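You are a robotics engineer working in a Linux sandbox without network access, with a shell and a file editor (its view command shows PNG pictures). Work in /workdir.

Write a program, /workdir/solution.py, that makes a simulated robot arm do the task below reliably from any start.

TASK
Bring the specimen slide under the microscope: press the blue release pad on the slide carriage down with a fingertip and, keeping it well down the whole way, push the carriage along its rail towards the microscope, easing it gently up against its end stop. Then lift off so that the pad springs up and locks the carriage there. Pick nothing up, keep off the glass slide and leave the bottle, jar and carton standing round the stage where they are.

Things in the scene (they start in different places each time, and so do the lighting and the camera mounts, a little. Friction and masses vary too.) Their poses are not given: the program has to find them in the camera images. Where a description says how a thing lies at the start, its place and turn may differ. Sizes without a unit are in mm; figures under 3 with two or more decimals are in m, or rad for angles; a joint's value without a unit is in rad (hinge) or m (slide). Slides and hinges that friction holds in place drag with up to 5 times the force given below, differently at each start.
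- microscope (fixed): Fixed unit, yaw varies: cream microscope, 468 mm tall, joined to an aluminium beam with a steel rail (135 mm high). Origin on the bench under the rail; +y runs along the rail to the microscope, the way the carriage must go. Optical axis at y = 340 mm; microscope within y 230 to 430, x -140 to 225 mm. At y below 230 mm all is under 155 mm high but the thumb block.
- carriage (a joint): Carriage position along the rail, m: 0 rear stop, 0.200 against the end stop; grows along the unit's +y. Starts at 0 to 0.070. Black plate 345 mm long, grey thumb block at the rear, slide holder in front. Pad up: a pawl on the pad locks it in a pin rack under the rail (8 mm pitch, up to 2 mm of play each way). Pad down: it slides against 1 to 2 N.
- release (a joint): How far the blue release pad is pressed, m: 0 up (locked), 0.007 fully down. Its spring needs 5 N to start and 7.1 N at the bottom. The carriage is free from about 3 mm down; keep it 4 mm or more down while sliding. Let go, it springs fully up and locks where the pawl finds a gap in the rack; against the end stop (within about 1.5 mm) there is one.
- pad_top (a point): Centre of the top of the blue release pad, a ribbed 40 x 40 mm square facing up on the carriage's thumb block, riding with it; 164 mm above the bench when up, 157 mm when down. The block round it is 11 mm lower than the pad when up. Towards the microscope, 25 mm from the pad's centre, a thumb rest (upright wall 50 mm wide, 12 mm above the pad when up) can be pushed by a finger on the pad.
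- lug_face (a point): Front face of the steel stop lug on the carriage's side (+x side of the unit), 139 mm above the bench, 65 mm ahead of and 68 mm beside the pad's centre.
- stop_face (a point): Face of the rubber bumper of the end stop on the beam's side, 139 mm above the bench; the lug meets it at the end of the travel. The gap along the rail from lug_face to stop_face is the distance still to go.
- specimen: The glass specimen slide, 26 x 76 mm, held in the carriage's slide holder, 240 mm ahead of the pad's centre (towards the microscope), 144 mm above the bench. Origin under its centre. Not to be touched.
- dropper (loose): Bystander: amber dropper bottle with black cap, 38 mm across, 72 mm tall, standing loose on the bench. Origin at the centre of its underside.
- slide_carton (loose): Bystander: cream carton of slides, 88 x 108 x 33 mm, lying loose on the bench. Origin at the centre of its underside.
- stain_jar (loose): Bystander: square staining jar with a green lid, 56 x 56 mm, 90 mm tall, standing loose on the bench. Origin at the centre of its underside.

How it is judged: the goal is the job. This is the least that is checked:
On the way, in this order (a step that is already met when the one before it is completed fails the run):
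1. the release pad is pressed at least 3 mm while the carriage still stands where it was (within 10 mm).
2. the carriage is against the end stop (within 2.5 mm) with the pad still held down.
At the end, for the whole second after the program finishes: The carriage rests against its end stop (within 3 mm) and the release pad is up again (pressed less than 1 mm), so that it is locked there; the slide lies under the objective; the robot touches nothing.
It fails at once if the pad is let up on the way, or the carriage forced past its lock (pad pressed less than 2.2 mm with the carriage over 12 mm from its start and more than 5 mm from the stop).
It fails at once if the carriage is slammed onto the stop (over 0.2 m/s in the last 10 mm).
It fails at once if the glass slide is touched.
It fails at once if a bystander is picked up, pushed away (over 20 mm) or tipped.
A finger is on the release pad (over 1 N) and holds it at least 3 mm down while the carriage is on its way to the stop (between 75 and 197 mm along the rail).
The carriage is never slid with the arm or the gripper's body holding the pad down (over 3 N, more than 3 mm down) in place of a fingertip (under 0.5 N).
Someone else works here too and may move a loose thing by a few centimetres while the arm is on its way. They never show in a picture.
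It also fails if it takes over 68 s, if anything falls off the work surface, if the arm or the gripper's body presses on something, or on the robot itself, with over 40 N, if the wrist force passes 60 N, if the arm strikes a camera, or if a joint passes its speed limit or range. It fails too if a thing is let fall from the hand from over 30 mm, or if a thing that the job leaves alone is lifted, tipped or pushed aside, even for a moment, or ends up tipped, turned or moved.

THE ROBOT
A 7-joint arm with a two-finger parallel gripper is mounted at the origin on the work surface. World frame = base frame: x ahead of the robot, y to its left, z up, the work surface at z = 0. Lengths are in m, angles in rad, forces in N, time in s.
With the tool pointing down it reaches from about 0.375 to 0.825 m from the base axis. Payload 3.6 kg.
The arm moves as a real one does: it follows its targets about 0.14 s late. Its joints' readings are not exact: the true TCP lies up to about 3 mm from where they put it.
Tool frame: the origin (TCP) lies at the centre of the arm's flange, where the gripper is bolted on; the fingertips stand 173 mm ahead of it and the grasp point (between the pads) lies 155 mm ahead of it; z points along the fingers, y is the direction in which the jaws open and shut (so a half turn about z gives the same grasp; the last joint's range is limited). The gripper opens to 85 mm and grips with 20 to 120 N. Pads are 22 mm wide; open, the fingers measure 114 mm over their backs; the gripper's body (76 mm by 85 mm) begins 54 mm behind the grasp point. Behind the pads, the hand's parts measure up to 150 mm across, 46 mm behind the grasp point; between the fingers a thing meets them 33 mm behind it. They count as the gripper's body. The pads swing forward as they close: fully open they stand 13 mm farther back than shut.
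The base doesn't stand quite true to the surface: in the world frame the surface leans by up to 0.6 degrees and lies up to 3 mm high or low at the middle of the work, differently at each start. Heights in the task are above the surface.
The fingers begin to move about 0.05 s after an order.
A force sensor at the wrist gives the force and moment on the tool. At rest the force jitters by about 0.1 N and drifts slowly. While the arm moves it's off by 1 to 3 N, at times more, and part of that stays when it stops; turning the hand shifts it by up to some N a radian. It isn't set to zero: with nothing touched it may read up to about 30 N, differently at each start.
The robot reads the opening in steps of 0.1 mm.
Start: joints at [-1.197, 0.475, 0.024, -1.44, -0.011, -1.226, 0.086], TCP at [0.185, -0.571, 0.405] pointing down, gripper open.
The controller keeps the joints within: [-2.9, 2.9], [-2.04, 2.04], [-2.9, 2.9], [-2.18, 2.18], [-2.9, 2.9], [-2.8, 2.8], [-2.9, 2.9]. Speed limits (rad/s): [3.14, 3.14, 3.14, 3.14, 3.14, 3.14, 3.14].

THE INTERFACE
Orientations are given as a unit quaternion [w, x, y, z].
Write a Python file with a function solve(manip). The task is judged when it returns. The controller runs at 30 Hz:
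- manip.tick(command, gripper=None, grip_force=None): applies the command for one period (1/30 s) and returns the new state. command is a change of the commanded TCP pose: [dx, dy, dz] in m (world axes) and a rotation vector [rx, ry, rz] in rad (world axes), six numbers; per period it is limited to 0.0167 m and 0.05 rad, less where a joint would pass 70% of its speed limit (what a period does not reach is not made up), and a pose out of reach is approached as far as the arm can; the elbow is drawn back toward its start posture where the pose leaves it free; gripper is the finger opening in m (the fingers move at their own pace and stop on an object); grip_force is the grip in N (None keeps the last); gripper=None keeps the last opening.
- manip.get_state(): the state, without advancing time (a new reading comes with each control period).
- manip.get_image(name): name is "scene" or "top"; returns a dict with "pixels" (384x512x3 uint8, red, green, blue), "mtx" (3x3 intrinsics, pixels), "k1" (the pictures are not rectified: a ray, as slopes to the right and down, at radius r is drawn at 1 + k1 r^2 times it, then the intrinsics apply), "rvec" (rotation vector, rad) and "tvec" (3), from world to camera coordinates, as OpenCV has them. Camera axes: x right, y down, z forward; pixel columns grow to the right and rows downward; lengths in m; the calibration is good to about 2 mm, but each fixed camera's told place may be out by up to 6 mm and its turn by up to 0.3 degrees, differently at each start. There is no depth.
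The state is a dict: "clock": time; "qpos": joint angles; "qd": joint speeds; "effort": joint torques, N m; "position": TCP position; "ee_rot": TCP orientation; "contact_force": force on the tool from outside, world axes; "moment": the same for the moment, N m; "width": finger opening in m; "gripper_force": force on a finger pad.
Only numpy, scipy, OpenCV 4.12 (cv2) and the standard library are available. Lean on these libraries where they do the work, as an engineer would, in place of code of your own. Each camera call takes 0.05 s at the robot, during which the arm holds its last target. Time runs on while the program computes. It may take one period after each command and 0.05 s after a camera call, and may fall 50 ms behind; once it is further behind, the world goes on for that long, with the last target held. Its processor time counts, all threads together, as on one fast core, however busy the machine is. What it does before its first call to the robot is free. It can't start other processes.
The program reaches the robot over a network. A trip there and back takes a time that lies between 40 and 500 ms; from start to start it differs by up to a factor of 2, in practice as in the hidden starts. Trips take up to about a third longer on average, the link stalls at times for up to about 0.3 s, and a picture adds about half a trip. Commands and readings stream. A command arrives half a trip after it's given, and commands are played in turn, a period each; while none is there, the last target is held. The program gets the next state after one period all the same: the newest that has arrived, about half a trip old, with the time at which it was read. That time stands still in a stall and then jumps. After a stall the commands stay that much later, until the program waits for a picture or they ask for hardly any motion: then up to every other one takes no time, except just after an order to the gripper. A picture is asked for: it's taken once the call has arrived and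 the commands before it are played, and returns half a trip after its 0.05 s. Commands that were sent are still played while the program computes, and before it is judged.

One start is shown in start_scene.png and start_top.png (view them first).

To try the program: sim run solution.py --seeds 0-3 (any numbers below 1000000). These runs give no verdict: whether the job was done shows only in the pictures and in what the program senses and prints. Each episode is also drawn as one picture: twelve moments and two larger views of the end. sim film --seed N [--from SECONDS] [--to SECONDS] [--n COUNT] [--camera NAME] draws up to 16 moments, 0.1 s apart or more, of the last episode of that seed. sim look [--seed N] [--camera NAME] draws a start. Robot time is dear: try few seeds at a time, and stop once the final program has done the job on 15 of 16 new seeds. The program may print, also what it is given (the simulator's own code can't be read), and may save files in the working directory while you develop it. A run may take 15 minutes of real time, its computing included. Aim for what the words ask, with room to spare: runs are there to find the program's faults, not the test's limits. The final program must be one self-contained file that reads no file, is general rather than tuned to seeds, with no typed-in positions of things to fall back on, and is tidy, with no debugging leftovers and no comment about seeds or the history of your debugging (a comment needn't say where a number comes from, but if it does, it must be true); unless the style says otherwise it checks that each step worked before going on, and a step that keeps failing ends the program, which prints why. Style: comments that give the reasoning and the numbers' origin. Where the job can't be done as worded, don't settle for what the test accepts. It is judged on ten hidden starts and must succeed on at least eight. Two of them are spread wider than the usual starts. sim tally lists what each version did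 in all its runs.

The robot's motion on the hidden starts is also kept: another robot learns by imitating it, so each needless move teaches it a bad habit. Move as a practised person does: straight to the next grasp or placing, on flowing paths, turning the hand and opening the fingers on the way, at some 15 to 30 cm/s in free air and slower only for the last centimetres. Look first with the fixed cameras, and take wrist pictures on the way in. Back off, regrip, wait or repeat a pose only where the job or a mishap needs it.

View /workdir/start_scene.png

View /workdir/start_top.png

```bash
cd /workdir; ls -la; sim --help; nproc; python3 -V
```

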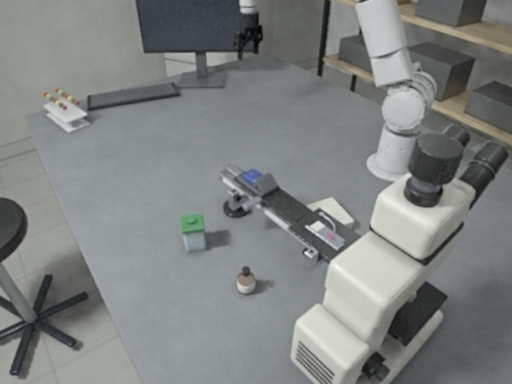

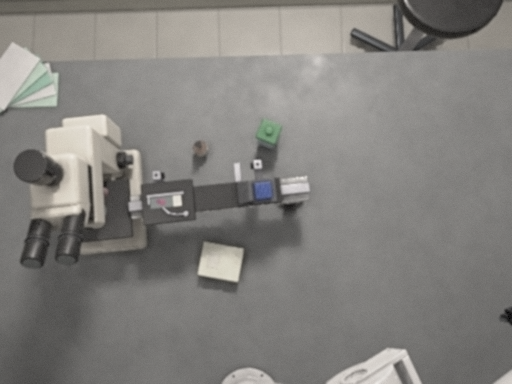

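```text
total 492
drwxr-xr-x  3 agent agent   4096 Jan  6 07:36 .
drwxr-xr-x 23 root  root    4096 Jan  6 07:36 ..
drwxr-xr-x  2 agent agent   4096 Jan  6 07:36 pics
-rw-r--r--  1 agent agent 249432 Jan  1  1970 start_scene.png
-rw-r--r--  1 agent agent 240023 Jan  1  1970 start_top.png
usage: sim [-h] {run,look,film,tally} ...

positional arguments:
  {run,look,film,tally}

options:
  -h, --help            show this help message and exit
4
Python 3.13.15
```

```bash
cd /workdir; sim run --help; sim look --help; sim film --help; ls pics; python3 -c "
import cv2
for n in ['scene','top']:
    a=cv2.imread(f'start_{n}.png'); print(a.shape)
a=cv2.imread('start_top.png')[130:260,120:330]; b=cv2.imread('start_scene.png')[150:280,190:400]
cv2.imwrite('z.png',cv2.resize(cv2.vconcat([a,b]),None,fx=5,fy=5,interpolation=cv2.INTER_CUBIC))
import matplotlib"
```

View /workdir/z.png

```text
usage: sim run [-h] [--seeds SEEDS] [--film] program

positional arguments:
  program

options:
  -h, --help     show this help message and exit
  --seeds SEEDS
  --film
usage: sim look [-h] [--seed SEED] [--camera CAMERA]

options:
  -h, --help       show this help message and exit
  --seed SEED
  --camera CAMERA
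usage: sim film [-h] [--seed SEED] [--from START] [--to STOP] [--n N]
                [--camera CAMERA]

options:
  -h, --help       show this help message and exit
  --seed SEED
  --from START
  --to STOP
  --n N
  --camera CAMERA
(384, 512, 3)
(384, 512, 3)
Traceback (most recent call last):
  File "<string>", line 7, in <module>
    import matplotlib
ModuleNotFoundError: No module named 'matplotlib'
```

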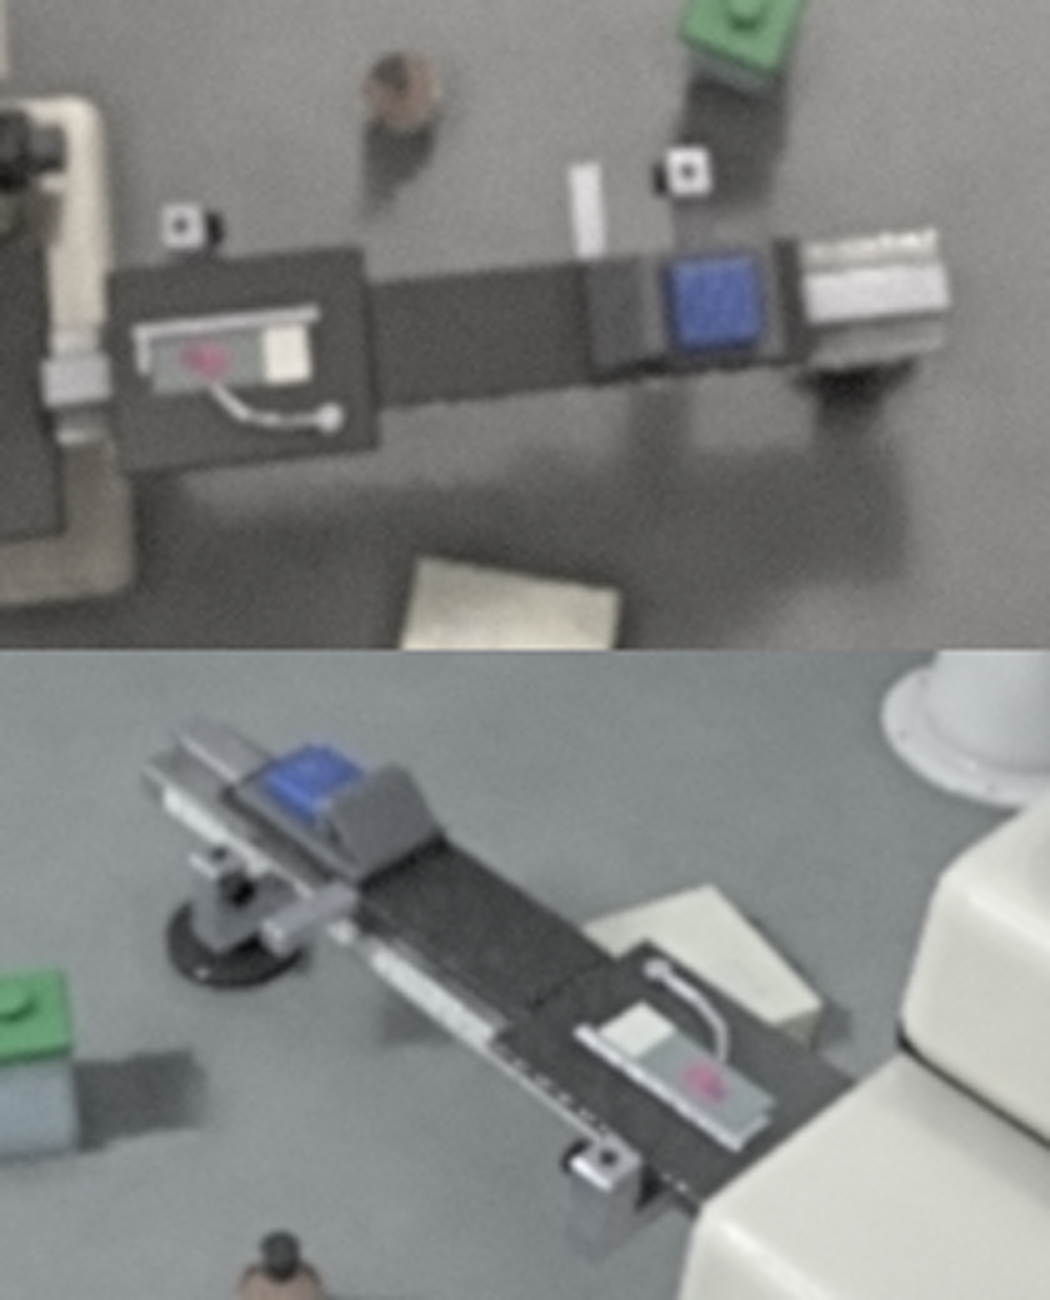

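```bash
cd /workdir; mkdir -p data; cat > cap.py <<'E'
import pickle, time, numpy as np, os
def solve(m):
    s=m.get_state(); d={'s':s}
    for n in ('top','scene'):
        d[n]=m.get_image(n); print(n, m.get_state()['clock'])
    for i in range(3): print(m.tick([0]*6)['clock'])
    k=len(os.listdir('data'))
    pickle.dump(d,open('data/c_%d.pkl'%int(abs(d['top']['tvec'][0])*1e7),'wb'))
    np.set_printoptions(precision=4,suppress=True)
    print(s)
    for n in ('top','scene'): print({k:v for k,v in d[n].items() if k!='pixels'})
E
time sim run cap.py --seeds 0-7; ls -lt data pics
```

```text
seed 0: ran (2.48 s)
  peaks (forces smoothed over 0.04 s; joint_speed as a share of its limit): {'wrist_N': 0.01, 'joint_speed': 0.0}
  printed:
    top 0.3333
    scene 0.8
    0.825
    0.8667
    0.8917
    {'clock': 0.0, 'qpos': array([-1.1977,  0.4755,  0.0264, -1.4404, -0.0082, -1.225 ,  0.0855]), 'qd': array([-0.001 , -0.0009, -0.001 ,  0.0006,  0.0005,  0.0013,  0.0004]), 'effort': array([ -0.114 , -48.0694,  -2.4079,  19.0238,  -1.2289,   0.0976,
             0.0216]), 'position': array([ 0.1861, -0.5706,  0.4043]), 'ee_rot': array([-0.0017,  0.809 , -0.5878,  0.0015]), 'contact_force': array([  6.0871,  11.7998, -19.7712]), 'moment': array([ 0.3952, -0.0142,  0.1121]), 'gripper_force': 0.0, 'width': 0.085455}
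    {'mtx': array([[461.3137,   0.    , 253.2123],
           [  0.    , 461.3137, 186.8627],
           [  0.    ,   0.    ,   1.    ]]), 'k1': 0.003634462804536694, 'rvec': array([ 2.1268, -2.143 ,  0.1712]), 'tvec': array([-0.0406,  0.5517,  1.173 ])}
    {'mtx': array([[370.4887,   0.    , 259.6987],
           [  0.    , 370.4887, 191.8011],
           [  0.    ,   0.    ,   1.    ]]), 'k1': -0.09845803462162811, 'rvec': array([ 0.8235,  2.5068, -1.1307]), 'tvec': array([ 0.4367, -0.1031,  1.236 ])}
seed 1: ran (2.43 s)
  peaks (forces smoothed over 0.04 s; joint_speed as a share of its limit): {'wrist_N': 0.07, 'joint_speed': 0.0}
  printed:
    top 0.325
    scene 0.7583
    0.7917
    0.8333
    0.8667
    {'clock': 0.0, 'qpos': array([-1.2011,  0.4792,  0.0265, -1.4404, -0.0115, -1.2245,  0.0846]), 'qd': array([-0.0016,  0.0001,  0.0011,  0.0012,  0.0006,  0.0011,  0.0005]), 'effort': array([  0.2727, -36.678 ,  -2.1781,  19.0028,  -1.6447,   0.0826,
             0.0213]), 'position': array([ 0.1841, -0.5721,  0.4022]), 'ee_rot': array([-0.0012,  0.8087, -0.5882, -0.0006]), 'contact_force': array([  1.785 , -11.1775,  -5.0963]), 'moment': array([ 0.0295, -0.0126,  0.0281]), 'gripper_force': 0.0, 'width': 0.085455}
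    {'mtx': array([[461.3137,   0.    , 253.2123],
           [  0.    , 461.3137, 186.8627],
           [  0.    ,   0.    ,   1.    ]]), 'k1': 0.003634462804536694, 'rvec': array([ 2.1135, -2.1567,  0.1732]), 'tvec': array([-0.0184,  0.5486,  1.1933])}
    {'mtx': array([[370.4887,   0.    , 259.6987],
           [  0.    , 370.4887, 191.8011],
           [  0.    ,   0.    ,   1.    ]]), 'k1': -0.09845803462162811, 'rvec': array([ 0.8522,  2.4706, -1.1436]), 'tvec': array([ 0.4241, -0.1183,  1.2105])}
seed 2: ran (2.37 s)
  peaks (forces smoothed over 0.04 s; joint_speed as a share of its limit): {'wrist_N': 0.13, 'joint_speed': 0.0}
  printed:
    top 0.2917
    scene 0.7
    0.7417
    0.7833
    0.8083
    {'clock': 0.0, 'qpos': array([-1.1936,  0.4792,  0.0265, -1.4404, -0.0082, -1.225 ,  0.0859]), 'qd': array([-0.0015,  0.0004, -0.0005, -0.    ,  0.0003,  0.0003,  0.0002]), 'effort': array([ -0.2049, -36.5921,  -2.2991,  18.9999,  -1.1947,   0.1047,
            -0.0038]), 'position': array([ 0.1887, -0.5704,  0.4021]), 'ee_rot': array([-0.0027,  0.8102, -0.5862, -0.0001]), 'contact_force': array([ -0.4542,  -4.3182, -16.948 ]), 'moment': array([ 0.0904, -0.2552,  0.0618]), 'gripper_force': 0.0, 'width': 0.085455}
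    {'mtx': array([[461.3137,   0.    , 253.2123],
           [  0.    , 461.3137, 186.8627],
           [  0.    ,   0.    ,   1.    ]]), 'k1': 0.003634462804536694, 'rvec': array([ 2.159 , -2.1245,  0.2021]), 'tvec': array([-0.0532,  0.553 ,  1.1929])}
    {'mtx': array([[370.4887,   0.    , 259.6987],
           [  0.    , 370.4887, 191.8011],
           [  0.    ,   0.    ,   1.    ]]), 'k1': -0.09845803462162811, 'rvec': array([ 0.8545,  2.4981, -1.1663]), 'tvec': array([ 0.4572, -0.1174,  1.2343])}
seed 3: ran (2.22 s)
  peaks (forces smoothed over 0.04 s; joint_speed as a share of its limit): {'wrist_N': 0.26, 'joint_speed': 0.0}
  printed:
    top 0.2583
    scene 0.6083
    0.6417
    0.675
    0.7083
    {'clock': 0.0, 'qpos': array([-1.1936,  0.4792,  0.0265, -1.4438, -0.0114, -1.2241,  0.0863]), 'qd': array([-0.0022,  0.    , -0.0006,  0.    , -0.0082, -0.    ,  0.0004]), 'effort': array([ -0.4546, -36.8245,  -2.3872,  13.6383,  -1.6742,   0.0605,
             0.0261]), 'position': array([ 0.188 , -0.5698,  0.401 ]), 'ee_rot': array([-0.002 ,  0.8104, -0.5859, -0.0019]), 'contact_force': array([ 5.5478, -0.0587,  0.4471]), 'moment': array([-0.0058, -0.0734,  0.0422]), 'gripper_force': 0.0, 'width': 0.085455}
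    {'mtx': array([[461.3137,   0.    , 253.2123],
           [  0.    , 461.3137, 186.8627],
           [  0.    ,   0.    ,   1.    ]]), 'k1': 0.003634462804536694, 'rvec': array([ 2.1638, -2.1155,  0.1454]), 'tvec': array([-0.0297,  0.5289,  1.2031])}
    {'mtx': array([[370.4887,   0.    , 259.6987],
           [  0.    , 370.4887, 191.8011],
           [  0.    ,   0.    ,   1.    ]]), 'k1': -0.09845803462162811, 'rvec': array([ 0.8572,  2.5031, -1.1499]), 'tvec': array([ 0.4539, -0.1206,  1.225 ])}
seed 4: ran (2.48 s)
  peaks (forces smoothed over 0.04 s; joint_speed as a share of its limit): {'wrist_N': 0.08, 'joint_speed': 0.0}
  printed:
    top 0.3167
    scene 0.7917
    0.825
    0.8583
    0.8917
    {'clock': 0.0, 'qpos': array([-1.201 ,  0.4792,  0.0265, -1.4404, -0.0082, -1.2242,  0.0845]), 'qd': array([-0.    , -0.0006, -0.0002,  0.001 ,  0.0009, -0.0003, -0.0002]), 'effort': array([  0.2205, -36.8049,  -2.3852,  18.9645,  -1.2162,   0.1575,
            -0.0094]), 'position': array([ 0.1845, -0.5719,  0.4021]), 'ee_rot': array([-0.0025,  0.8084, -0.5887,  0.0003]), 'contact_force': array([-13.766 ,  -1.1183,  -4.183 ]), 'moment': array([-0.0577,  0.377 ,  0.1124]), 'gripper_force': 0.0, 'width': 0.085455}
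    {'mtx': array([[461.3137,   0.    , 253.2123],
           [  0.    , 461.3137, 186.8627],
           [  0.    ,   0.    ,   1.    ]]), 'k1': 0.003634462804536694, 'rvec': array([ 2.1393, -2.1164,  0.1652]), 'tvec': array([-0.03  ,  0.5518,  1.1978])}
    {'mtx': array([[370.4887,   0.    , 259.6987],
           [  0.    , 370.4887, 191.8011],
           [  0.    ,   0.    ,   1.    ]]), 'k1': -0.09845803462162811, 'rvec': array([ 0.8681,  2.4561, -1.1714]), 'tvec': array([ 0.4109, -0.1048,  1.258 ])}
seed 5: ran (2.69 s)
  peaks (forces smoothed over 0.04 s; joint_speed as a share of its limit): {'wrist_N': 0.08, 'joint_speed': 0.0}
  printed:
    top 0.3833
    scene 0.95
    0.975
    1.0167
    1.05
    {'clock': 0.0, 'qpos': array([-1.1936,  0.4755,  0.0264, -1.4404, -0.0082, -1.2257,  0.0857]), 'qd': array([-0.002 , -0.0017, -0.0003,  0.0003, -0.0002, -0.0011, -0.0006]), 'effort': array([ -0.1539, -47.9626,  -2.3992,  19.0106,  -1.2343,   0.1121,
             0.0311]), 'position': array([ 0.1885, -0.5698,  0.4043]), 'ee_rot': array([-0.0018,  0.8102, -0.5862,  0.0012]), 'contact_force': array([  2.742 , -13.8942,  -2.7016]), 'moment': array([-0.9396, -0.0997, -0.4318]), 'gripper_force': 0.0, 'width': 0.085455}
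    {'mtx': array([[461.3137,   0.    , 253.2123],
           [  0.    , 461.3137, 186.8627],
           [  0.    ,   0.    ,   1.    ]]), 'k1': 0.003634462804536694, 'rvec': array([ 2.1263, -2.1594,  0.1807]), 'tvec': array([-0.0339,  0.5408,  1.1846])}
    {'mtx': array([[370.4887,   0.    , 259.6987],
           [  0.    , 370.4887, 191.8011],
           [  0.    ,   0.    ,   1.    ]]), 'k1': -0.09845803462162811, 'rvec': array([ 0.7798,  2.5104, -1.1447]), 'tvec': array([ 0.4678, -0.0826,  1.2154])}
seed 6: ran (2.23 s)
  peaks (forces smoothed over 0.04 s; joint_speed as a share of its limit): {'wrist_N': 0.07, 'joint_speed': 0.0}
  printed:
    top 0.2583
    scene 0.625
    0.6583
    0.6917
    0.725
    {'clock': 0.0, 'qpos': array([-1.201 ,  0.4755,  0.0265, -1.4404, -0.0082, -1.225 ,  0.0843]), 'qd': array([ 0.0004, -0.001 , -0.    ,  0.0006,  0.0005, -0.    ,  0.0002]), 'effort': array([  0.2151, -48.0927,  -2.2014,  19.0223,  -1.2357,   0.0981,
             0.0049]), 'position': array([ 0.1843, -0.5712,  0.4043]), 'ee_rot': array([-0.0017,  0.8085, -0.5886,  0.0015]), 'contact_force': array([-6.201 , 15.6707,  1.7527]), 'moment': array([ 0.4893,  0.2431, -0.4417]), 'gripper_force': 0.0, 'width': 0.085455}
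    {'mtx': array([[461.3137,   0.    , 253.2123],
           [  0.    , 461.3137, 186.8627],
           [  0.    ,   0.    ,   1.    ]]), 'k1': 0.003634462804536694, 'rvec': array([ 2.1627, -2.1353,  0.1514]), 'tvec': array([-0.0534,  0.5538,  1.1965])}
    {'mtx': array([[370.4887,   0.    , 259.6987],
           [  0.    , 370.4887, 191.8011],
           [  0.    ,   0.    ,   1.    ]]), 'k1': -0.09845803462162811, 'rvec': array([ 0.8414,  2.4941, -1.1368]), 'tvec': array([ 0.4333, -0.1115,  1.2328])}
seed 7: ran (2.46 s)
  peaks (forces smoothed over 0.04 s; joint_speed as a share of its limit): {'wrist_N': 0.2, 'joint_speed': 0.0}
  printed:
    top 0.325
    scene 0.7833
    0.8167
    0.85
    0.8833
    {'clock': 0.0, 'qpos': array([-1.1937,  0.4756,  0.0264, -1.4404, -0.0082, -1.2247,  0.0862]), 'qd': array([ 0.0053, -0.    ,  0.0004, -0.0004,  0.0001,  0.001 , -0.0002]), 'effort': array([ -0.2739, -48.1164,  -2.475 ,  19.0627,  -1.2319,   0.144 ,
             0.0233]), 'position': array([ 0.1884, -0.5699,  0.4043]), 'ee_rot': array([-0.0016,  0.81  , -0.5864,  0.0016]), 'contact_force': array([  3.2871, -11.0118,   1.2313]), 'moment': array([-0.2637, -0.0874, -0.098 ]), 'gripper_force': 0.0, 'width': 0.085455}
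    {'mtx': array([[461.3137,   0.    , 253.2123],
           [  0.    , 461.3137, 186.8627],
           [  0.    ,   0.    ,   1.    ]]), 'k1': 0.003634462804536694, 'rvec': array([ 2.1456, -2.0868,  0.1681]), 'tvec': array([-0.0347,  0.5453,  1.1715])}
    {'mtx': array([[370.4887,   0.    , 259.6987],
           [  0.    , 370.4887, 191.8011],
           [  0.    ,   0.    ,   1.    ]]), 'k1': -0.09845803462162811, 'rvec': array([ 0.8495,  2.4988, -1.1712]), 'tvec': array([ 0.4542, -0.1061,  1.1924])}
seed 0 drawn, picture: /workdir/pics/film_8_0.png
seed 1 drawn, picture: /workdir/pics/film_8_1.png
seed 2 drawn, picture: /workdir/pics/film_8_2.png
seed 3 drawn, picture: /workdir/pics/film_8_3.png
seed 4 drawn, picture: /workdir/pics/film_8_4.png
seed 5 drawn, picture: /workdir/pics/film_8_5.png
seed 6 drawn, picture: /workdir/pics/film_8_6.png
seed 7 drawn, picture: /workdir/pics/film_8_7.png
8 run
pics:
total 7848
-rw-r--r-- 1 agent agent 1020047 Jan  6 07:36 film_8_7.png
-rw-r--r-- 1 agent agent 1011188 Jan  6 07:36 film_8_6.png
-rw-r--r-- 1 agent agent 1007710 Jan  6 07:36 film_8_5.png
-rw-r--r-- 1 agent agent 1008963 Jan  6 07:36 film_8_4.png
-rw-r--r-- 1 agent agent  993273 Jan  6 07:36 film_8_3.png
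-rw-r--r-- 1 agent agent  984518 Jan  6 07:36 film_8_2.png
-rw-r--r-- 1 agent agent 1013614 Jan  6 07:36 film_8_1.png
-rw-r--r-- 1 agent agent  977764 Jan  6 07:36 film_8_0.png

data:
total 9248
-rw-r--r-- 1 agent agent 1181025 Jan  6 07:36 c_347192.pkl
-rw-r--r-- 1 agent agent 1181025 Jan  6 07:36 c_339271.pkl
-rw-r--r-- 1 agent agent 1181025 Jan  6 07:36 c_300482.pkl
-rw-r--r-- 1 agent agent 1181025 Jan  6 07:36 c_534132.pkl
-rw-r--r-- 1 agent agent 1181025 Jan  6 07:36 c_406154.pkl
-rw-r--r-- 1 agent agent 1181025 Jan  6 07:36 c_183664.pkl
-rw-r--r-- 1 agent agent 1181025 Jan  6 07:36 c_297069.pkl
-rw-r--r-- 1 agent agent 1181025 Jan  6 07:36 c_531905.pkl

real	0m18.012s
user	0m0.029s
sys	0m0.016s
```

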